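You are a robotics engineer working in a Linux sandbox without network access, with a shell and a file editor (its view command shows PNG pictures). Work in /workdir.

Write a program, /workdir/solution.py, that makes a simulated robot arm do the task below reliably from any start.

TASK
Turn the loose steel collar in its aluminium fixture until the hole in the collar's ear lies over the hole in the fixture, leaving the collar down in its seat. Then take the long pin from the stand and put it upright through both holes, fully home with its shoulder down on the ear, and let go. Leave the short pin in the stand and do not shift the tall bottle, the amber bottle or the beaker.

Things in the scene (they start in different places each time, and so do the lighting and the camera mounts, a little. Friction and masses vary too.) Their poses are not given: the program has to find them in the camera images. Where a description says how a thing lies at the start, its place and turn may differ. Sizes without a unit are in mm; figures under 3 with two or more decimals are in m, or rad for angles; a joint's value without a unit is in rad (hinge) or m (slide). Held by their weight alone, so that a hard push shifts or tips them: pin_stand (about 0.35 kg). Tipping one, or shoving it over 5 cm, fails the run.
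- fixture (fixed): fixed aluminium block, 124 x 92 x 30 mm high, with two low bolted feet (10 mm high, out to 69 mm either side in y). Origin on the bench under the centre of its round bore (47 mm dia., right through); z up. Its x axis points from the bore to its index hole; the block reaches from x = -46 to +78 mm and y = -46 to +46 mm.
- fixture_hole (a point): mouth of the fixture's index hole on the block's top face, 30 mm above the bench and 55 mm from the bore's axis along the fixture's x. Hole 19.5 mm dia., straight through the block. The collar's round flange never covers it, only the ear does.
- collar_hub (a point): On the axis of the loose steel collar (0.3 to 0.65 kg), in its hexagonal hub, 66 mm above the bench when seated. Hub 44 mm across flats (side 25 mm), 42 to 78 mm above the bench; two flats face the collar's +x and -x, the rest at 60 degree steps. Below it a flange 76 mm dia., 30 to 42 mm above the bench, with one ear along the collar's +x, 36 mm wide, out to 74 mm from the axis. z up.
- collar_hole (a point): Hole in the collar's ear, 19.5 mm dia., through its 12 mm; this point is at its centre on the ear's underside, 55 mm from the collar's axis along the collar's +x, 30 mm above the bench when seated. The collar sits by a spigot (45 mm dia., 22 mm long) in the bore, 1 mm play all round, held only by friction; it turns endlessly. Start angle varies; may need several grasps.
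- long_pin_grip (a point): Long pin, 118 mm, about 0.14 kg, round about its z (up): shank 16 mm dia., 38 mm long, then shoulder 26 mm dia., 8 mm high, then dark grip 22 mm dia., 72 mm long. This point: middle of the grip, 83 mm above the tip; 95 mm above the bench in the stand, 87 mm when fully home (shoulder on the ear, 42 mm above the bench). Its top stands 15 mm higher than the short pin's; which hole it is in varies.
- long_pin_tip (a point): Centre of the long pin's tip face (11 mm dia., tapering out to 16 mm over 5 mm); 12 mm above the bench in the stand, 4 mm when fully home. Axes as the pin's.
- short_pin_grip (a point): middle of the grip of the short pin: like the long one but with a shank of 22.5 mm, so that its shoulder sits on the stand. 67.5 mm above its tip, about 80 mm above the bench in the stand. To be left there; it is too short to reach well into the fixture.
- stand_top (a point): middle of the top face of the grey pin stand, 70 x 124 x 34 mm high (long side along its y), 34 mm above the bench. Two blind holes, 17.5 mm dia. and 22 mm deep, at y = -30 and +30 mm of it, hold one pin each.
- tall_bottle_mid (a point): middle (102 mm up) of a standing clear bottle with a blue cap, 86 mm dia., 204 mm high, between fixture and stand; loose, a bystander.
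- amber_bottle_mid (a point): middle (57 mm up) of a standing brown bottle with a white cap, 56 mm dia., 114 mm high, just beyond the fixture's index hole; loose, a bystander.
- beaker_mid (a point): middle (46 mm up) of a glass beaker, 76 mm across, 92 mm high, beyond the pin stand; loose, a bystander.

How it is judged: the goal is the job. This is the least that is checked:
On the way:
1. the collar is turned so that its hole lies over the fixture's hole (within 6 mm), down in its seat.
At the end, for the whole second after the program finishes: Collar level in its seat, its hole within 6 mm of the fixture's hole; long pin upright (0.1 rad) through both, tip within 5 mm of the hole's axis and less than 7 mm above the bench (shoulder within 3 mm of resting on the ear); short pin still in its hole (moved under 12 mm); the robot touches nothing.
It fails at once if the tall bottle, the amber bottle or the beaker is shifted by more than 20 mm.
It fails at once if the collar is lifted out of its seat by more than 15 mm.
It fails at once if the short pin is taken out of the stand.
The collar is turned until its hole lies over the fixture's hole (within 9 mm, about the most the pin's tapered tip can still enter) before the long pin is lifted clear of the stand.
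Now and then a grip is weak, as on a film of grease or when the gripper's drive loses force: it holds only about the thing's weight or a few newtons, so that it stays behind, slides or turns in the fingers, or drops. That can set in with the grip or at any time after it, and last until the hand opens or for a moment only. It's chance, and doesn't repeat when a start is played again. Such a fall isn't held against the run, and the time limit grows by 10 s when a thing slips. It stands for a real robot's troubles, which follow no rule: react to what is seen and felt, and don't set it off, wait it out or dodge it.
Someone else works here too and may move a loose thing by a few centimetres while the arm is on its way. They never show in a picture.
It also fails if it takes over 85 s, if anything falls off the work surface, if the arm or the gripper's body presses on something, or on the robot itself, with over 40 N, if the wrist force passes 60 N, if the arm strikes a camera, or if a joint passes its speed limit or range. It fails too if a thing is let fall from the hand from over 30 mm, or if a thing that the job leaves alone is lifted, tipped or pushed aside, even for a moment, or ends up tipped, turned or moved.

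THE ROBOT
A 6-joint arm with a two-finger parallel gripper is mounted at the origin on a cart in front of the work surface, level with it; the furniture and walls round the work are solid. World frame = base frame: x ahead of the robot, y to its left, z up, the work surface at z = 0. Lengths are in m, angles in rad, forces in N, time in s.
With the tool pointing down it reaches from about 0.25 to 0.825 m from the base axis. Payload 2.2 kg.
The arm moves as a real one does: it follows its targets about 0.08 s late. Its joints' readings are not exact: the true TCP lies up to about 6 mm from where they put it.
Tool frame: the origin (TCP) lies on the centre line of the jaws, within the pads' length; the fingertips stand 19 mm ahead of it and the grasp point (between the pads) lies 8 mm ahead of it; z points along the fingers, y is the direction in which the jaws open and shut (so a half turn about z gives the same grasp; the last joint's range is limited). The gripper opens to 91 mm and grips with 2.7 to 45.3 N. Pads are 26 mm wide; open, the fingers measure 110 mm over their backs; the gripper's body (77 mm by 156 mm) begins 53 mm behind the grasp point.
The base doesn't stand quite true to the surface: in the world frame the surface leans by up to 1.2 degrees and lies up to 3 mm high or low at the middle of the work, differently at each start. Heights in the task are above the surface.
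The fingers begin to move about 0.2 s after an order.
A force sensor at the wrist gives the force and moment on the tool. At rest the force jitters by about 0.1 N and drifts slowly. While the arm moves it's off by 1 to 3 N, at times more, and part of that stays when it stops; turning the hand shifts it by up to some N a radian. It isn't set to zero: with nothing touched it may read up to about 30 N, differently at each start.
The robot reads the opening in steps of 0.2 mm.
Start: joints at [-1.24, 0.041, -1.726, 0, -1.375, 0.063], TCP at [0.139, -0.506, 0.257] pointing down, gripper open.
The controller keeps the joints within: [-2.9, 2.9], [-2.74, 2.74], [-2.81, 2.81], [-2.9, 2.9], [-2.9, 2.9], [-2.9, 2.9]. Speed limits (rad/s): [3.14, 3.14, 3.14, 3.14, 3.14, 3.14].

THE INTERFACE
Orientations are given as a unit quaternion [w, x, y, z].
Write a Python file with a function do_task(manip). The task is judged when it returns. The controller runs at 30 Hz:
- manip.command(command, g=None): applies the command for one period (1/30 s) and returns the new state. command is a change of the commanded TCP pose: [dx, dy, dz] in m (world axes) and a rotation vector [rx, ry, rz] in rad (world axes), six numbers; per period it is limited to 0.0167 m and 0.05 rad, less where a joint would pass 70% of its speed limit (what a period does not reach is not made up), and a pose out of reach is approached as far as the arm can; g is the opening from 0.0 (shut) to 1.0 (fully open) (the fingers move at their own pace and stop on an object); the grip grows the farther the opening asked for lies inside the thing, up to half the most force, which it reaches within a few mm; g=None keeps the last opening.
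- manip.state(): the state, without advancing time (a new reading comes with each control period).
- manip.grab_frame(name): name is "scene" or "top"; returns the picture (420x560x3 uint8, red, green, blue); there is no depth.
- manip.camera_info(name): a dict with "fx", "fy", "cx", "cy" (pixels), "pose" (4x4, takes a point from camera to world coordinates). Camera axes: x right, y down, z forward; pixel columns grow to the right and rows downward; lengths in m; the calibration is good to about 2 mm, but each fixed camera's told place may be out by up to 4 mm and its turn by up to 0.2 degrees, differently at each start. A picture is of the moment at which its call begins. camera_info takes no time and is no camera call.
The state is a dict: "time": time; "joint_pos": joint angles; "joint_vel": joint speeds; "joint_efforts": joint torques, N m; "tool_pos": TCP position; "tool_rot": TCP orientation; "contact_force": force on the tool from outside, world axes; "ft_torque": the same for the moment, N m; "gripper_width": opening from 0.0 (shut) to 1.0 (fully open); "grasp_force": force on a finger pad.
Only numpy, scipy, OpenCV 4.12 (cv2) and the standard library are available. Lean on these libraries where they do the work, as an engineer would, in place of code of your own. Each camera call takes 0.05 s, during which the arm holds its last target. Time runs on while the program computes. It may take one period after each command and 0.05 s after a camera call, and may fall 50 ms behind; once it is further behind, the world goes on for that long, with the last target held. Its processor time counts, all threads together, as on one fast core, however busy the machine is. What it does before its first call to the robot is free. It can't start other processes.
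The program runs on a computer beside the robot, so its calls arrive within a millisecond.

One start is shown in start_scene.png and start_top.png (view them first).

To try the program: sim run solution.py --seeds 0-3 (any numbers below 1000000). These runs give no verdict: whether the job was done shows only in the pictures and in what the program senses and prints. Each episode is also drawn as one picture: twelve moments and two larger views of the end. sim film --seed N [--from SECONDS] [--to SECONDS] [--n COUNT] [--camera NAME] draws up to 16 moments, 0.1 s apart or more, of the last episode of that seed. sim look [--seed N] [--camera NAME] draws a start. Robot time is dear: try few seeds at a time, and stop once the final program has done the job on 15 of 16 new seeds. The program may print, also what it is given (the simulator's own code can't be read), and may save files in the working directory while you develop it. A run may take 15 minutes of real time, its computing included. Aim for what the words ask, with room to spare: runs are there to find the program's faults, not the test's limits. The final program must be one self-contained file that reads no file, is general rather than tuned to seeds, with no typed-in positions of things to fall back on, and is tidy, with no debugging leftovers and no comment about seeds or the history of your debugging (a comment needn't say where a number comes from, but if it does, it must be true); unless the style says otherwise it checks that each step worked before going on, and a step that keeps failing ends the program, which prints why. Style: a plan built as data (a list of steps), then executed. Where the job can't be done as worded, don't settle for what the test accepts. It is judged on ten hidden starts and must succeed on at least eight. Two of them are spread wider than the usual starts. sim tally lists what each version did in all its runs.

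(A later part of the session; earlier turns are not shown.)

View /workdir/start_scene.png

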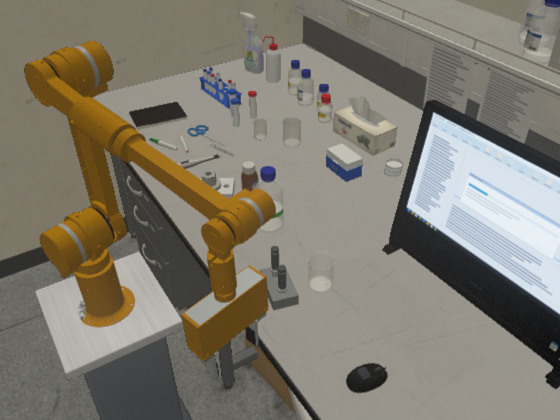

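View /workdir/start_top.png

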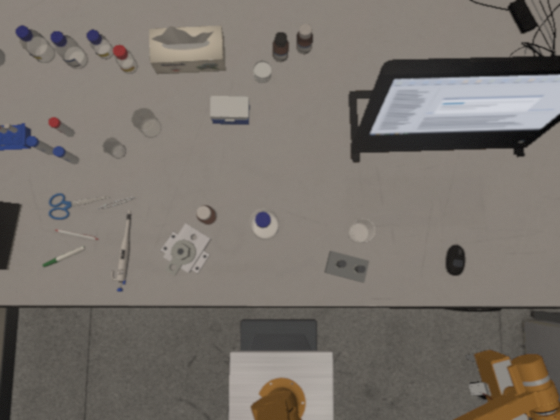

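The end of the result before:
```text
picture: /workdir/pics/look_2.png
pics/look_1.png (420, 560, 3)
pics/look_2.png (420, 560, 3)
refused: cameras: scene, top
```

```bash
cd /workdir; cat > probe2.py <<'E'
import numpy as np, pickle, time, os
from scipy.spatial.transform import Rotation as R
def do_task(m):
    np.set_printoptions(precision=4,suppress=True,linewidth=200)
    s=m.state(); o={'shots':[],'log':[]}
    for c in('scene','top'): o[c+'_i']=m.camera_info(c)
    cur=np.r_[s['tool_pos'],s['joint_pos'][0]-s['joint_pos'][5]]
    def cmd(d,g=None):
        s=m.command(d,g); o['log'].append((cur.copy(),s)); return s
    def shot():
        o['shots'].append((m.state(),m.grab_frame('top'),m.grab_frame('scene')))
    def go(*t):
        t=np.array(t);a=cur.copy();T=1.6*max(np.linalg.norm(t[:3]-a[:3])/.45,abs(t[3]-a[3])/1.2,.3);n=int(T*30)
        for i in range(1,n+1):
            u=i/n;u=u*u*(3-2*u);p=a+(t-a)*u;d=p-cur;cur[:]=p
            cmd([*d[:3],0,0,d[3]])
        for i in range(12): s=cmd(np.zeros(6))
        print('%.1f'%s['time'],t,s['tool_pos']-t[:3],s['joint_pos'],s['contact_force'])
    shot()
    go(.32,-.1,.3,-.3);go(.25,.17,.28,.6);shot()
    go(.5,.25,.3,.4);shot();go(.5,.25,.3,2.0);shot()
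    go(.5,-.25,.3,-.4);shot();go(.5,-.25,.3,1.1);shot()
    go(.36,-.2,.15,-.5);shot()
    for i in range(40): s=cmd(np.zeros(6),0.25)
    shot()
    go(.36,-.2,.15,1.1);shot()
    for i in range(40): s=cmd(np.zeros(6),1)
    shot()
    pickle.dump(o,open('d/q%d.pkl'%int(abs(o['top_i']['pose'][0][3])*1e6),'wb'))
E
sim run probe2.py --seeds 4-5; ls d pics
```

```text
seed 4: ran (23.47 s)
  peaks (forces smoothed over 0.04 s; joint_speed as a share of its limit): {'wrist_N': 1.3, 'joint_speed': 0.39}
  printed:
    2.1 [ 0.32 -0.1   0.3  -0.3 ] [-0.0002 -0.0001  0.0005] [-0.2054 -0.4899 -2.0844  0.0001 -1.547   0.0938] [-2.8627 -1.2629 -1.484 ]
    3.7 [0.25 0.17 0.28 0.6 ] [-0.0003 -0.0006  0.0009] [ 0.7051 -0.5892 -2.1829  0.0001 -1.5487  0.1054] [-0.9068 -0.4594 -1.7315]
    5.1 [0.5  0.25 0.3  0.4 ] [ 0.0006  0.0005 -0.0001] [ 0.5226  0.113  -1.5669  0.0001 -1.462   0.1212] [-1.3671 -0.3106 -1.861 ]
    7.7 [0.5  0.25 0.3  2.  ] [ 0.0005 -0.0001  0.0013] [ 0.5218  0.1105 -1.5669  0.0001 -1.4631 -1.478 ] [-1.2448  2.7349 -1.7235]
    11.4 [ 0.5  -0.25  0.3  -0.4 ] [-0.     -0.0004  0.0008] [-0.4056  0.1109 -1.5675  0.0001 -1.4631 -0.0053] [-3.4234 -1.219  -1.447 ]
    13.9 [ 0.5  -0.25  0.3   1.1 ] [ 0.0001 -0.0005  0.0008] [-0.4056  0.1111 -1.5672  0.0001 -1.4631 -1.5052] [-0.6632  0.9426 -1.4239]
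    16.6 [ 0.36 -0.2   0.15 -0.5 ] [ 0.0003 -0.0004  0.0011] [-0.4278 -0.1686 -2.1404  0.0001 -1.1702  0.0719] [-3.4182 -1.6268 -1.4602]
    20.6 [ 0.36 -0.2   0.15  1.1 ] [ 0.     -0.0005  0.0008] [-0.428  -0.1691 -2.1414 -0.0008 -1.1694 -1.5277] [-0.6123  0.623  -1.3022]
seed 5: ran (23.47 s)
  peaks (forces smoothed over 0.04 s; joint_speed as a share of its limit): {'wrist_N': 1.3, 'joint_speed': 0.39}
  printed:
    2.1 [ 0.32 -0.1   0.3  -0.3 ] [-0.0002 -0.0001  0.0005] [-0.2054 -0.49   -2.0844  0.0001 -1.547   0.0938] [-0.1231 -6.5696 -1.0241]
    3.7 [0.25 0.17 0.28 0.6 ] [-0.0003 -0.0006  0.0009] [ 0.7051 -0.5892 -2.1829  0.0001 -1.5487  0.1054] [ 0.0976 -8.054  -1.394 ]
    5.1 [0.5  0.25 0.3  0.4 ] [ 0.0006  0.0006 -0.0001] [ 0.5227  0.113  -1.567   0.0001 -1.462   0.1212] [ 0.0196 -6.9711 -1.1057]
    7.7 [0.5  0.25 0.3  2.  ] [ 0.0005 -0.0001  0.0013] [ 0.5217  0.1104 -1.5669  0.0001 -1.4631 -1.478 ] [ 2.5492 -8.4648 -1.3101]
    11.4 [ 0.5  -0.25  0.3  -0.4 ] [-0.     -0.0004  0.0008] [-0.4056  0.1109 -1.5676  0.0001 -1.4631 -0.0053] [-0.2747 -6.3584 -1.0719]
    13.9 [ 0.5  -0.25  0.3   1.1 ] [ 0.0001 -0.0005  0.0008] [-0.4056  0.1111 -1.5672  0.0001 -1.4631 -1.5051] [ 1.0473 -8.6864 -1.1226]
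    16.6 [ 0.36 -0.2   0.15 -0.5 ] [ 0.0003 -0.0004  0.0011] [-0.4278 -0.1686 -2.1404  0.0001 -1.1702  0.0719] [ 0.3943 -6.0208 -1.2535]
    20.6 [ 0.36 -0.2   0.15  1.1 ] [-0.     -0.0006  0.0008] [-0.428  -0.1691 -2.1415 -0.0008 -1.1694 -1.5277] [ 0.9216 -8.8325 -0.8916]
seed 4 drawn, picture: /workdir/pics/film_6_4.png
seed 5 drawn, picture: /workdir/pics/film_6_5.png
2 run
d:
p0_450739.pkl
p1_399721.pkl
p2_425935.pkl
p3_407237.pkl
q402466.pkl
q445499.pkl

pics:
film_6_4.png
film_6_5.png
look_1.png
look_2.png
```

```bash
cd /workdir; cat > v.py <<'E'
import pickle,glob,cv2,numpy as np
def proj(i,P):
    T=i['pose'];p=(np.atleast_2d(P)-T[:3,3])@T[:3,:3];return np.c_[i['fx']*p[:,0]/p[:,2]+i['cx'],i['fy']*p[:,1]/p[:,2]+i['cy']]
def crop(im,c,r,k): return cv2.resize(cv2.getRectSubPix(im,(2*r,2*r),(float(int(c[0]))+.5,float(int(c[1]))+.5)),None,fx=k,fy=k,interpolation=cv2.INTER_CUBIC)
if __name__=='__main__':
  O=[pickle.load(open(f,'rb')) for f in sorted(glob.glob('d/q*.pkl'))]
  cv2.imwrite('a.png',np.vstack([np.hstack([o['shots'][1][1],o['shots'][1][2],o['shots'][2][2]]) for o in O])[...,::-1])
  o=O[0]
  A=[crop(s[1],proj(o['top_i'],s[0]['tool_pos']+[0,0,.1])[0],60,4) for s in o['shots'][2:]]
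  B=[crop(s[2],proj(o['scene_i'],s[0]['tool_pos']+[0,0,.05])[0],60,4) for s in o['shots'][2:]]
  cv2.imwrite('b.png',np.vstack([np.hstack(A[:4]),np.hstack(B[:4]),np.hstack(A[4:]),np.hstack(B[4:])])[...,::-1])
  np.set_printoptions(precision=4,suppress=True,linewidth=200)
  for c,s in o['log'][490:545:2]+o['log'][95:150:2]: print('%.2f'%s['time'],c,s['tool_pos']-c[:3],s['contact_force'],s['ft_torque'],'%.3f'%s['gripper_width'],s['grasp_force'])
E
python3 v.py
```

View /workdir/a.png

View /workdir/b.png

```text
17.07 [ 0.36 -0.2   0.15 -0.5 ] [ 0.     -0.0006  0.0009] [ 0.062  -6.0932 -0.745 ] [-0.3949 -0.0142  0.0174] 0.810 0.0
17.13 [ 0.36 -0.2   0.15 -0.5 ] [ 0.     -0.0006  0.0009] [-0.0212 -6.0681 -0.7862] [-0.398  -0.0172  0.0255] 0.728 0.0
17.20 [ 0.36 -0.2   0.15 -0.5 ] [-0.     -0.0006  0.0009] [-0.0088 -6.1677 -0.7841] [-0.4066 -0.0248  0.0245] 0.648 0.0
17.27 [ 0.36 -0.2   0.15 -0.5 ] [-0.     -0.0006  0.0008] [ 0.172  -5.9833 -0.8817] [-0.3975 -0.0227  0.0263] 0.566 0.0
17.33 [ 0.36 -0.2   0.15 -0.5 ] [-0.     -0.0006  0.0008] [ 0.1711 -6.0827 -0.7869] [-0.3973 -0.0171  0.0222] 0.486 0.0
17.40 [ 0.36 -0.2   0.15 -0.5 ] [ 0.     -0.0006  0.0008] [-0.0738 -6.1436 -0.714 ] [-0.3865 -0.0218  0.0295] 0.404 0.0
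17.47 [ 0.36 -0.2   0.15 -0.5 ] [ 0.     -0.0006  0.0008] [-0.0329 -6.0728 -0.9268] [-0.4036 -0.0155  0.0307] 0.324 0.0
17.53 [ 0.36 -0.2   0.15 -0.5 ] [-0.     -0.0006  0.0008] [ 0.0932 -6.1082 -0.979 ] [-0.3932 -0.0164  0.032 ] 0.269 0.0
17.60 [ 0.36 -0.2   0.15 -0.5 ] [-0.     -0.0006  0.0008] [ 0.1018 -6.1508 -0.8679] [-0.4009 -0.0194  0.0158] 0.255 0.0
17.67 [ 0.36 -0.2   0.15 -0.5 ] [ 0.     -0.0006  0.0008] [ 0.0199 -6.0867 -0.8192] [-0.3956 -0.0212  0.0205] 0.252 0.0
17.73 [ 0.36 -0.2   0.15 -0.5 ] [-0.     -0.0006  0.0008] [ 0.0634 -6.1028 -0.8505] [-0.3897 -0.0189  0.0201] 0.250 0.0
17.80 [ 0.36 -0.2   0.15 -0.5 ] [-0.     -0.0006  0.0008] [ 0.0556 -6.2142 -0.9328] [-0.3981 -0.015   0.0213] 0.250 0.0
17.87 [ 0.36 -0.2   0.15 -0.5 ] [ 0.     -0.0006  0.0008] [ 0.0428 -6.0188 -0.9805] [-0.4015 -0.0238  0.0243] 0.250 0.0
17.93 [ 0.36 -0.2   0.15 -0.5 ] [-0.     -0.0006  0.0008] [ 0.0514 -6.3191 -0.9034] [-0.4064 -0.0247  0.0237] 0.250 0.0
18.00 [ 0.36 -0.2   0.15 -0.5 ] [ 0.     -0.0006  0.0008] [ 0.0139 -6.1572 -0.9706] [-0.3969 -0.0229  0.024 ] 0.250 0.0
18.17 [ 0.36   -0.2     0.15   -0.4954] [ 0.     -0.0006  0.0008] [-0.0046 -6.2383 -0.934 ] [-0.3958 -0.0136  0.0254] 0.250 0.0
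18.23 [ 0.36  -0.2    0.15  -0.482] [-0.     -0.0006  0.0008] [-0.2684 -6.173  -0.9113] [-0.4044 -0.0204  0.0182] 0.250 0.0
18.30 [ 0.36   -0.2     0.15   -0.4604] [-0.     -0.0006  0.0008] [-0.5164 -5.8816 -1.2366] [-0.3941 -0.025   0.0237] 0.250 0.0
18.37 [ 0.36   -0.2     0.15   -0.4313] [-0.     -0.0006  0.0008] [-0.5795 -5.8776 -0.588 ] [-0.4003 -0.0189  0.0416] 0.250 0.0
18.43 [ 0.36  -0.2    0.15  -0.395] [-0.     -0.0006  0.0008] [ 0.5259 -6.1723 -0.7639] [-0.4051 -0.022   0.0369] 0.250 0.0
18.50 [ 0.36   -0.2     0.15   -0.3523] [ 0.     -0.0006  0.0008] [ 0.7963 -7.2278 -1.024 ] [-0.4154 -0.0092  0.0584] 0.250 0.0
18.57 [ 0.36   -0.2     0.15   -0.3038] [-0.     -0.0006  0.0008] [ 0.9571 -6.0977 -1.4403] [-0.4084 -0.0038  0.0643] 0.250 0.0
18.63 [ 0.36 -0.2   0.15 -0.25] [-0.     -0.0006  0.0008] [-0.7985 -6.4899 -1.4326] [-0.4272 -0.0129  0.0839] 0.250 0.0
18.70 [ 0.36   -0.2     0.15   -0.1915] [-0.     -0.0006  0.0008] [ 0.4661 -5.7964 -1.2016] [-0.4169 -0.0268  0.0858] 0.250 0.0
18.77 [ 0.36   -0.2     0.15   -0.1289] [-0.     -0.0006  0.0008] [ 0.7801 -7.1472 -0.7727] [-0.4484 -0.0328  0.1109] 0.250 0.0
18.83 [ 0.36   -0.2     0.15   -0.0628] [-0.     -0.0006  0.0008] [-0.4351 -6.5269 -1.116 ] [-0.426 -0.013  0.131] 0.250 0.0
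18.90 [ 0.36   -0.2     0.15    0.0062] [ 0.     -0.0006  0.0008] [-0.9419 -6.5961 -1.0216] [-0.4452 -0.0195  0.1503] 0.250 0.0
18.97 [ 0.36   -0.2     0.15    0.0776] [ 0.     -0.0006  0.0008] [-0.4179 -6.2872 -0.9426] [-0.4544 -0.0118  0.1739] 0.250 0.0
3.30 [0.25 0.17 0.28 0.6 ] [-0.0014 -0.0032  0.0004] [-0.3207 -7.4097  0.595 ] [-0.412  -0.0373  0.3142] 1.000 0.0
3.37 [0.25 0.17 0.28 0.6 ] [-0.0013 -0.0014  0.0005] [ 0.1511 -7.6049 -0.7263] [-0.4557 -0.0607  0.316 ] 1.000 0.0
3.43 [0.25 0.17 0.28 0.6 ] [-0.001  -0.0011  0.0006] [-0.1219 -8.3511 -1.1846] [-0.4894 -0.0712  0.3135] 1.000 0.0
3.50 [0.25 0.17 0.28 0.6 ] [-0.0007 -0.0009  0.0007] [ 0.0987 -8.4065 -1.4945] [-0.4904 -0.0806  0.3125] 1.000 0.0
3.57 [0.25 0.17 0.28 0.6 ] [-0.0005 -0.0007  0.0008] [ 0.2017 -8.2403 -1.2879] [-0.4859 -0.0617  0.3124] 1.000 0.0
3.63 [0.25 0.17 0.28 0.6 ] [-0.0004 -0.0006  0.0009] [-0.0615 -8.0899 -1.4069] [-0.4841 -0.0686  0.313 ] 1.000 0.0
3.80 [0.2509 0.1703 0.2801 0.5993] [-0.0011 -0.0007  0.0009] [ 0.0085 -8.5257 -1.1951] [-0.5062 -0.0434  0.3196] 1.000 0.0
3.87 [0.258  0.1726 0.2806 0.5936] [-0.007  -0.0023  0.0004] [-0.3872 -8.7246 -1.8864] [-0.5186  0.0355  0.3245] 1.000 0.0
3.93 [0.2711 0.1767 0.2817 0.5831] [-0.0141 -0.0042 -0.    ] [-1.9727 -9.8003 -0.4735] [-0.5111  0.048   0.3175] 1.000 0.0
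4.00 [0.2891 0.1825 0.2831 0.5687] [-0.0201 -0.0059 -0.0003] [ 0.5126 -7.7956 -1.1013] [-0.5208  0.0225  0.3207] 1.000 0.0
4.07 [0.3109 0.1895 0.2849 0.5513] [-0.0247 -0.0073 -0.0005] [ 0.242  -7.9894 -0.1933] [-0.4874  0.0172  0.2975] 1.000 0.0
4.13 [0.3354 0.1973 0.2868 0.5317] [-0.028  -0.0083 -0.0008] [-1.8617 -6.525  -1.952 ] [-0.4934 -0.0098  0.3031] 1.000 0.0
4.20 [0.3616 0.2057 0.2889 0.5107] [-0.03   -0.0089 -0.0011] [-0.7639 -8.2592 -0.0894] [-0.4916 -0.0244  0.3015] 1.000 0.0
4.27 [0.3884 0.2143 0.2911 0.4893] [-0.0308 -0.0091 -0.0013] [-0.2563 -6.6732 -0.6359] [-0.4796 -0.0406  0.2915] 1.000 0.0
4.33 [0.4146 0.2227 0.2932 0.4683] [-0.0302 -0.009  -0.0015] [ 1.2336 -7.5991  1.1344] [-0.463  -0.0341  0.2938] 1.000 0.0
4.40 [0.4391 0.2305 0.2951 0.4487] [-0.0284 -0.0084 -0.0016] [ 1.8675 -7.4202 -0.7009] [-0.4568 -0.0803  0.2844] 1.000 0.0
4.47 [0.4609 0.2375 0.2969 0.4313] [-0.0254 -0.0074 -0.0016] [-0.5038 -5.115  -0.7186] [-0.4465 -0.0593  0.2795] 1.000 0.0
4.53 [0.4789 0.2433 0.2983 0.4169] [-0.0206 -0.0057 -0.0015] [-1.3294 -7.9332 -0.87  ] [-0.4531 -0.0909  0.2823] 1.000 0.0
4.60 [0.492  0.2474 0.2994 0.4064] [-0.0143 -0.0035 -0.0014] [ 1.915  -6.6663 -1.3406] [-0.4503 -0.1167  0.2727] 1.000 0.0
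4.67 [0.4991 0.2497 0.2999 0.4007] [-0.0069 -0.0009 -0.0011] [ 1.7371 -7.0286 -1.6625] [-0.4401 -0.1323  0.2673] 1.000 0.0
4.73 [0.5  0.25 0.3  0.4 ] [ 0.      0.0013 -0.0008] [ 1.0934 -6.0764 -0.6756] [-0.4271 -0.1604  0.2706] 1.000 0.0
4.80 [0.5  0.25 0.3  0.4 ] [ 0.0016  0.0015 -0.0006] [ 0.1084 -7.6021 -1.6998] [-0.4686 -0.0822  0.2778] 1.000 0.0
4.87 [0.5  0.25 0.3  0.4 ] [ 0.0011  0.0012 -0.0006] [-0.524  -7.6276 -1.3572] [-0.4662 -0.0467  0.2738] 1.000 0.0
4.93 [0.5  0.25 0.3  0.4 ] [ 0.0008  0.0011 -0.0006] [-0.4412 -7.6467 -1.2671] [-0.4742 -0.0326  0.2747] 1.000 0.0
5.00 [0.5  0.25 0.3  0.4 ] [ 0.0007  0.001  -0.0006] [-0.3791 -7.5999 -1.109 ] [-0.4644 -0.0279  0.2692] 1.000 0.0
5.07 [0.5  0.25 0.3  0.4 ] [ 0.0006  0.0007 -0.0003] [-0.1586 -7.2876 -0.8355] [-0.4464 -0.0574  0.2663] 1.000 0.0
5.23 [0.5    0.25   0.3    0.4012] [0.0005 0.0001 0.0008] [ 0.0251 -7.7271 -0.8485] [-0.4577 -0.0358  0.2716] 1.000 0.0
5.30 [0.5    0.25   0.3    0.4102] [0.0005 0.     0.001 ] [ 0.1698 -7.7829 -1.1759] [-0.4563 -0.0534  0.2639] 1.000 0.0
```

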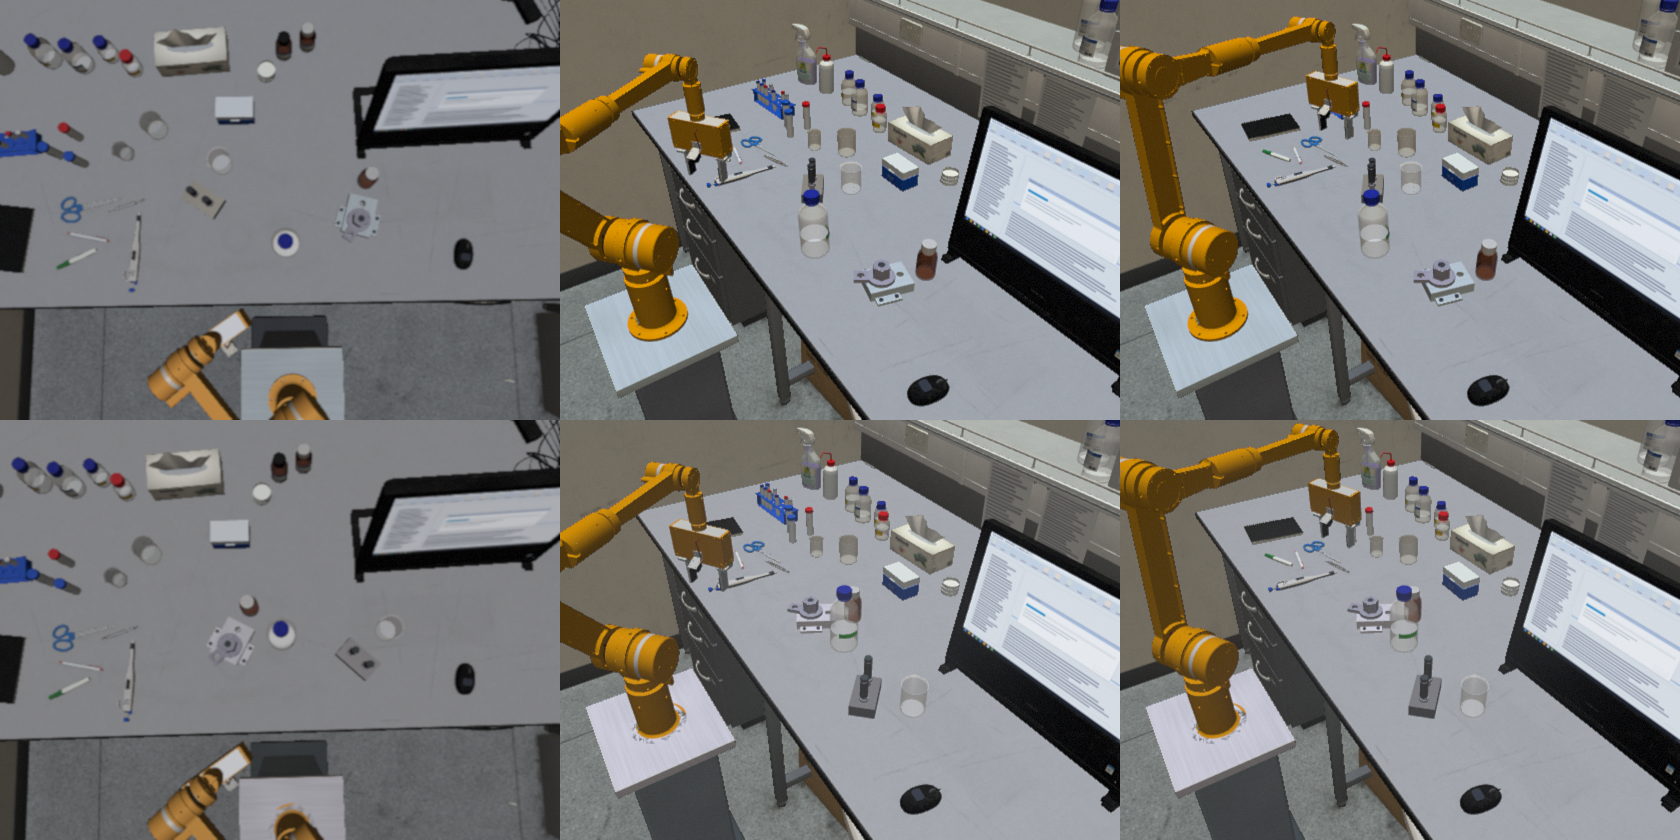

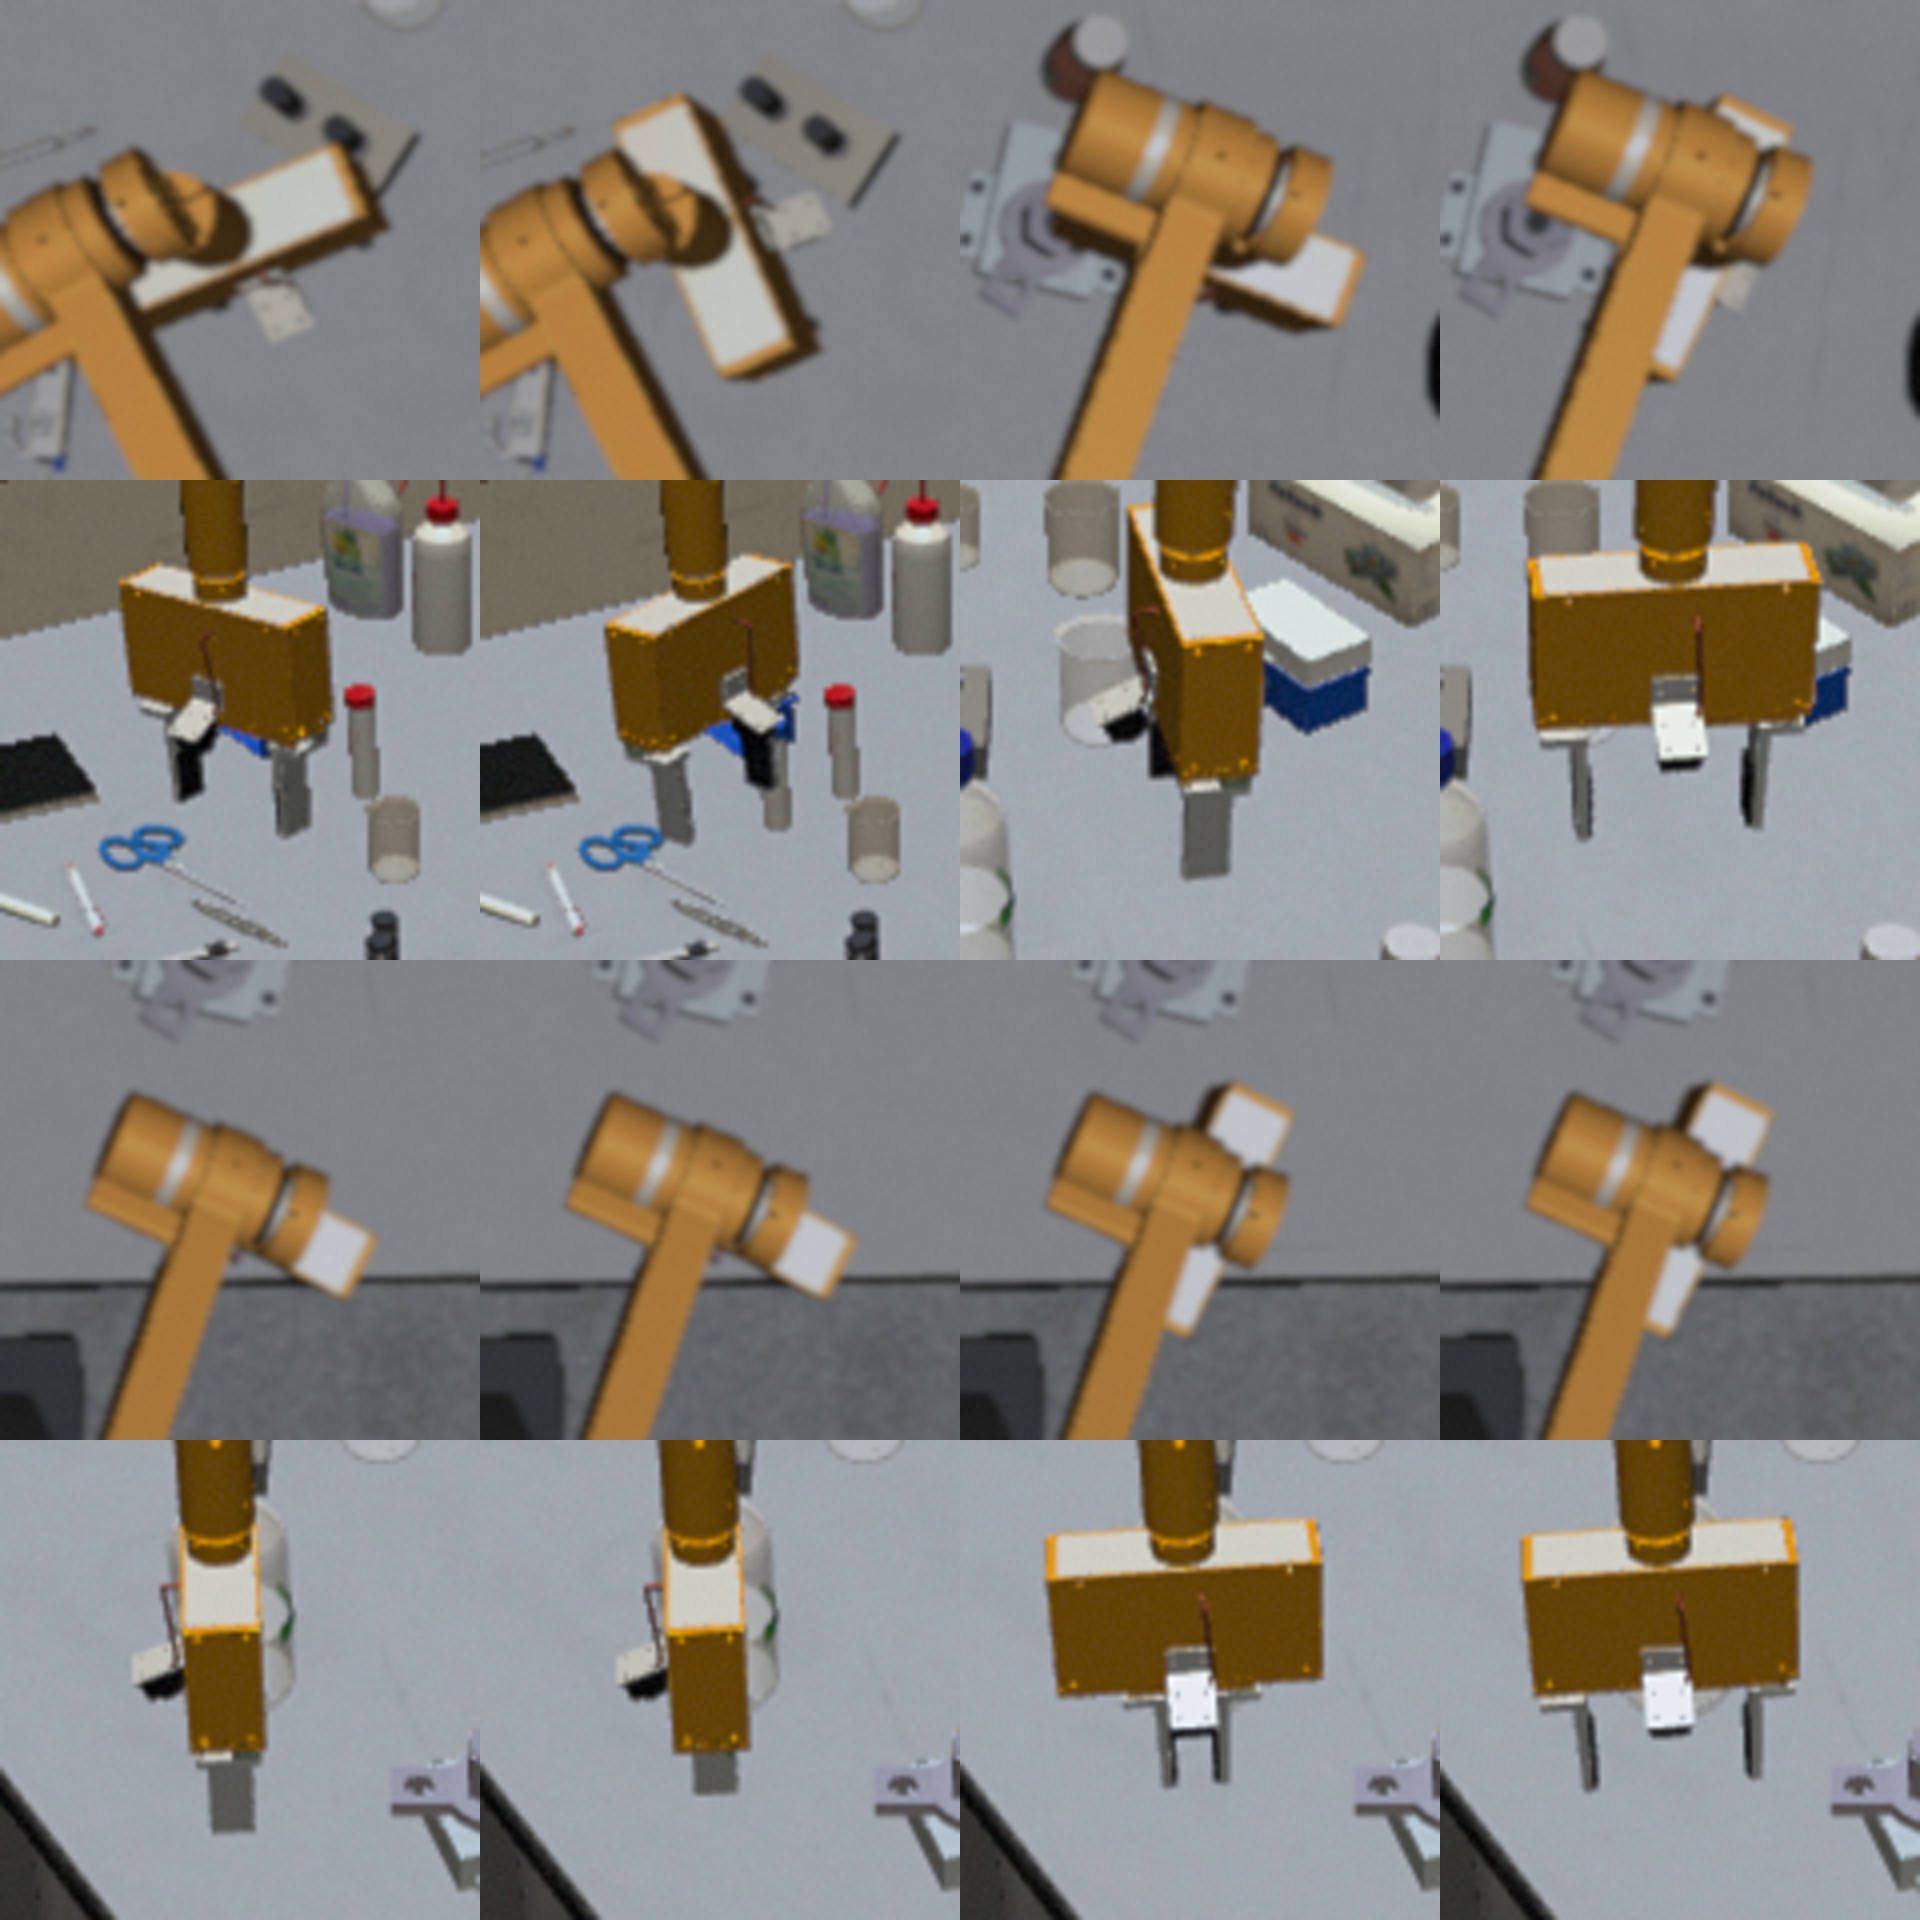

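```bash
cd /workdir; cat > vis.py <<'E'
import cv2
import numpy as np
from scipy.spatial.transform import Rotation

cv2.setNumThreads(1)
MM = 1e-3
UP = np.array([0.0, 0.0, 1.0])


def wrap(angle, period=2 * np.pi):
    return (angle + period / 2) % period - period / 2


def heading(angle):
    return np.array([np.cos(angle), np.sin(angle), 0.0])


def rot_z(angle):
    c, s = np.cos(angle), np.sin(angle)
    return np.array([[c, -s, 0], [s, c, 0], [0, 0, 1.0]])


def tool_down(yaw):
    return rot_z(yaw) @ np.diag([1.0, -1.0, -1.0])


# ---------------------------------------------------------------- shapes (mm)

def rect(x0, x1, y0, y1):
    return np.array([[x0, y0], [x1, y0], [x1, y1], [x0, y1]], float)


def disc(radius, x=0.0, y=0.0, n=16, phase=0.0):
    a = phase + np.arange(n) * 2 * np.pi / n
    return np.c_[x + radius * np.cos(a), y + radius * np.sin(a)]


class Prism:
    """A convex upright prism. Faces that share a paint name share a colour in a fit."""

    def __init__(self, outline, z0, z1, top, side=None):
        n = len(outline)
        self.points = MM * np.r_[np.c_[outline, np.full(n, z0)], np.c_[outline, np.full(n, z1)]]
        faces = [(np.arange(n, 2 * n), UP, top)]
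        if z1 > z0:
            faces.append((np.arange(n), -UP, top + " under"))
            for i in range(n):
                j = (i + 1) % n
                dx, dy = outline[j] - outline[i]
                sector = int(round(np.arctan2(-dx, dy) / (np.pi / 3) + 0.01)) % 6 if n <= 6 else ""
                faces.append((np.array([i, j, n + j, n + i]), [dy, -dx, 0], f"{side or top} side{sector}"))
        self.corners = [f[0] for f in faces]
        self.normals = np.array([f[1] for f in faces], float)
        self.paints = [f[2] for f in faces]
        self.offsets = np.array([self.points[f[0][0]] @ f[1] for f in faces])


class Camera:
    def __init__(self, info, blur):
        self.rot, self.pos = np.array(info["pose"])[:3, :3], np.array(info["pose"])[:3, 3]
        self.focal = np.array([info["fx"], info["fy"]])
        self.centre = np.array([info["cx"], info["cy"]])
        self.blur = blur

    def project(self, points):
        p = (np.asarray(points) - self.pos) @ self.rot
        return self.focal * p[..., :2] / p[..., 2:] + self.centre

    def at_height(self, pixel, z):
        ray = self.rot @ np.r_[(np.asarray(pixel) - self.centre) / self.focal, 1.0]
        return self.pos + ray * (z - self.pos[2]) / ray[2]

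    def outline(self, bodies, shape, grow=0):
        """Mask of the pixels covered by bodies, each (prisms, rotation, position)."""
        mask = np.zeros(shape[:2], np.uint8)
        for prisms, rot, pos in bodies:
            for prism in prisms:
                px = np.round(self.project(prism.points @ rot.T + pos) * 16).astype(np.int32)
                cv2.fillConvexPoly(mask, cv2.convexHull(px), 1, shift=4)
        return dilate(mask, grow)


def dilate(mask, radius):
    kernel = cv2.getStructuringElement(cv2.MORPH_ELLIPSE, (2 * radius + 1,) * 2)
    return cv2.dilate(mask.astype(np.uint8), kernel) > 0


class Patch:
    """The part of a picture round some bodies, to be compared with drawings of them."""
    FINE = 4

    def __init__(self, camera, image, bodies, margin=5, hidden=None, backdrop=None):
        self.camera = camera
        use = camera.outline(bodies, image.shape, margin)
        x, y, w, h = cv2.boundingRect(use.astype(np.uint8))
        if w == 0:
            x, y, w, h = 0, 0, 1, 1
        window = np.s_[y:y + h, x:x + w]
        self.origin, self.shape = np.array([x, y]), (h, w)
        self.use = (use if hidden is None else use & ~hidden)[window]
        self.visible = self.use.sum() / max(use.sum(), 1)
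        self.pixels = image[window][self.use].astype(np.float32)
        self.backdrop = None if backdrop is None else backdrop[window][self.use].astype(np.float32)
        self.cells = np.kron(np.arange(h * w).reshape(h, w), np.ones((self.FINE,) * 2, int)).ravel()
        self.weights = np.ones(len(self.pixels), np.float32)

    def coverage(self, bodies):
        """Share of each pixel taken by each paint; later prisms are drawn over earlier ones."""
        h, w = self.shape
        canvas = np.zeros((h * self.FINE, w * self.FINE), np.uint8)
        paints = {"bench": 0}
        for prisms, rot, pos in bodies:
            eye = (self.camera.pos - pos) @ rot
            for prism in prisms:
                px = self.camera.project(prism.points @ rot.T + pos) - self.origin
                px = np.round(((px + 0.5) * self.FINE - 0.5) * 16).astype(np.int32)
                for i in np.flatnonzero(prism.normals @ eye > prism.offsets)[::-1]:
                    paint = paints.setdefault(prism.paints[i], len(paints))
                    cv2.fillConvexPoly(canvas, px[prism.corners[i]], paint, shift=4)
        n = len(paints)
        cover = np.bincount(self.cells * n + canvas.ravel(), minlength=h * w * n).astype(np.float32)
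        cover = cv2.GaussianBlur(cover.reshape(h, w, n), (5, 5), self.camera.blur).reshape(h, w, n)
        return cover[self.use] / self.FINE ** 2

    def residual(self, bodies):
        """Picture minus drawing, with the best colour for each paint."""
        cover, target = self.coverage(bodies), self.pixels
        if self.backdrop is not None:
            cover, target = cover[:, 1:], target - cover[:, :1] * self.backdrop
        weighted = cover.T * self.weights
        ridge = 0.02 * np.eye(cover.shape[1])
        colours = np.linalg.solve(weighted @ cover + ridge, weighted @ target + 0.02 * 90)
        return target - cover @ colours.astype(np.float32)

    @staticmethod
    def loss(residual):
        return float(np.log1p((residual ** 2).mean(1) / 12 ** 2).sum())

    def cost(self, bodies):
        return self.loss(self.residual(bodies))

    def fit(self, model, start, steps, rounds=6):
        """Robust Gauss-Newton fit of model(parameters); steps are about half a pixel each.

        Returns the parameters and the remaining cost."""
        x, steps = np.array(start, float), np.asarray(steps, float)
        self.weights[:] = 1
        residual = self.residual(model(x))
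        for _ in range(rounds):
            self.weights = 1 / (1 + (residual ** 2).mean(1) / 20 ** 2)
            root = np.sqrt(self.weights)[:, None]
            jac = np.array([((self.residual(model(x + d)) - self.residual(model(x - d))) * root).ravel() / 2
                            for d in np.diag(steps)])
            move = -np.linalg.solve(jac @ jac.T + 300 * np.eye(len(x)), jac @ (residual * root).ravel())
            x += np.clip(move, -3, 3) * steps
            residual = self.residual(model(x))
            if np.abs(move).max() < 0.08:
                break
        self.weights[:] = 1
        return x, self.loss(residual)
E
cat > t1.py <<'E'
from vis import *
import pickle,glob,time
np.set_printoptions(precision=2,suppress=True,linewidth=200)
# rectified average views for measuring details
def rectify(cam,im,c,yaw,z,half=.09,res=.0004):
    g=np.arange(-half,half,res);X,Y=np.meshgrid(g,-g)
    P=np.stack([X,Y,0*X],-1)@rot_z(yaw).T+[c[0],c[1],z]
    uv=cam.project(P).astype(np.float32)
    return cv2.remap(im,uv[...,0],uv[...,1],cv2.INTER_CUBIC)
def fixture(b=(22,58,6,32,12)):
    return [Prism(rect(-b[3],b[3],-69,69),0,10,'alu')]+[Prism(disc(b[2],sx*b[0],sy*b[1],10),b[4],b[4],'bolt') for sx in(-1,1) for sy in(-1,1)]+[Prism(rect(-46,78,-46,46),10,30,'alu'),Prism(disc(9.75,55),30,30,'hole')]
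def collar(r=10):
    return [Prism(disc(38,n=24),30,42,'steel'),Prism(rect(33,74,-18,18),30,42,'steel'),Prism(disc(9.75,55),42,42,'earhole'),Prism(disc(25.4,n=6,phase=np.pi/6),42,78,'hub'),Prism(disc(r),78,78,'socket')]
D=[]
for f in sorted(glob.glob('d/p*.pkl')):
    o=pickle.load(open(f,'rb'));D.append((Camera(o['top_i'],1.),np.mean(o['top'],0).astype('uint8')))
from v import proj
hubs=[(912,200),(1880-1040,177),(150,665-520),(1307-1040,751-520)]
for (cam,im),h,yaw,ca in zip(D,hubs,[.55,.08,-.6,-.45],[2.7,2.9,-1.9,2.4]):
    u,v=cam.project([.45,.04,0]).astype(int)
    c=cam.at_height([u-130+h[0]/4,v-65+h[1]/4],.078)
    def model(x): return [(fixture(x[4:9]),rot_z(x[2]),np.r_[x[:2],0]),(collar(x[9]),rot_z(x[3]),np.r_[x[:2],0])]
    x=np.r_[c[:2],yaw,ca,22,58,6,32,12,10]
    for bl in(.7,.85,1,1.2):
      cam.blur=bl
      p=Patch(cam,im,model(x));t=time.time()
      x,cost=p.fit(model,x,[.0015,.0015,.025,.025,1.5,1.5,1,1.5,4,1],12)
      print(bl,x[:2]*1000,x[2:],cost,time.time()-t)
    r=p.residual(model(x));a=np.zeros(p.shape+(3,));a[p.use]=p.pixels;b=a*0;b[p.use]=p.pixels-r;c=a*0;c[p.use]=128+3*r
    globals().setdefault('V',[]).append(cv2.resize(np.hstack([a,b,c]).clip(0,255).astype('uint8'),(1200,400),interpolation=cv2.INTER_CUBIC))
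cv2.imwrite('a.png',np.vstack(V)[...,::-1])
E
OMP_NUM_THREADS=1 python3 t1.py
```

View /workdir/a.png

```text
0.7 [ 489.59 -252.24] [ 0.54  2.81 22.   59.25  5.61 33.29  9.23  9.11] 180.55279541015625 0.3146018981933594
0.85 [ 489.61 -252.22] [ 0.54  2.81 21.91 59.2   5.22 33.45  9.75  9.08] 166.48155212402344 0.08041143417358398
1 [ 489.66 -252.28] [ 0.54  2.81 21.9  59.16  4.54 33.26  9.23  9.04] 180.240478515625 0.3134012222290039
1.2 [ 489.62 -252.34] [ 0.54  2.81 21.86 59.11  3.46 33.43  8.91  8.99] 208.54855346679688 0.3168811798095703
0.7 [ 510.06 -202.9 ] [ 0.1   2.9  22.15 59.12  5.73 33.82  9.72  9.32] 200.8311767578125 0.1262955665588379
0.85 [ 510.03 -202.89] [ 0.09  2.9  22.03 59.08  5.27 33.86 10.28  9.31] 179.42294311523438 0.12573885917663574
1 [ 510.06 -202.89] [ 0.1   2.9  22.05 59.01  4.58 33.8  10.3   9.27] 184.89117431640625 0.07580447196960449
1.2 [ 510.09 -202.86] [ 0.09  2.91 21.91 59.01  2.91 33.55  9.46  9.17] 213.78207397460938 0.1540546417236328
0.7 [534.65 319.5 ] [-0.58 -1.91 22.34 59.65  6.04 34.   13.88  9.13] 250.6810760498047 0.10445117950439453
0.85 [534.6  319.52] [-0.58 -1.91 22.35 59.57  5.71 34.25 13.82  9.11] 245.92041015625 0.052698373794555664
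1 [534.59 319.52] [-0.58 -1.91 22.35 59.39  4.97 34.01 13.69  9.05] 257.23431396484375 0.10428571701049805
1.2 [534.57 319.5 ] [-0.58 -1.9  22.17 59.42  3.41 33.98 13.81  8.91] 315.5381774902344 0.3102872371673584
0.7 [477.42 232.52] [-0.49  2.32 21.91 59.47  5.82 32.27 11.61  9.21] 178.83551025390625 0.2992393970489502
0.85 [477.41 232.48] [-0.49  2.31 21.9  59.49  5.4  32.21 11.39  9.17] 168.31973266601562 0.0502474308013916
1 [477.38 232.42] [-0.49  2.3  21.9  59.35  4.79 32.42 12.33  9.12] 165.81820678710938 0.30138087272644043
1.2 [477.39 232.35] [-0.49  2.29 21.92 59.27  3.36 31.6  12.22  9.04] 199.73434448242188 0.3086121082305908
```

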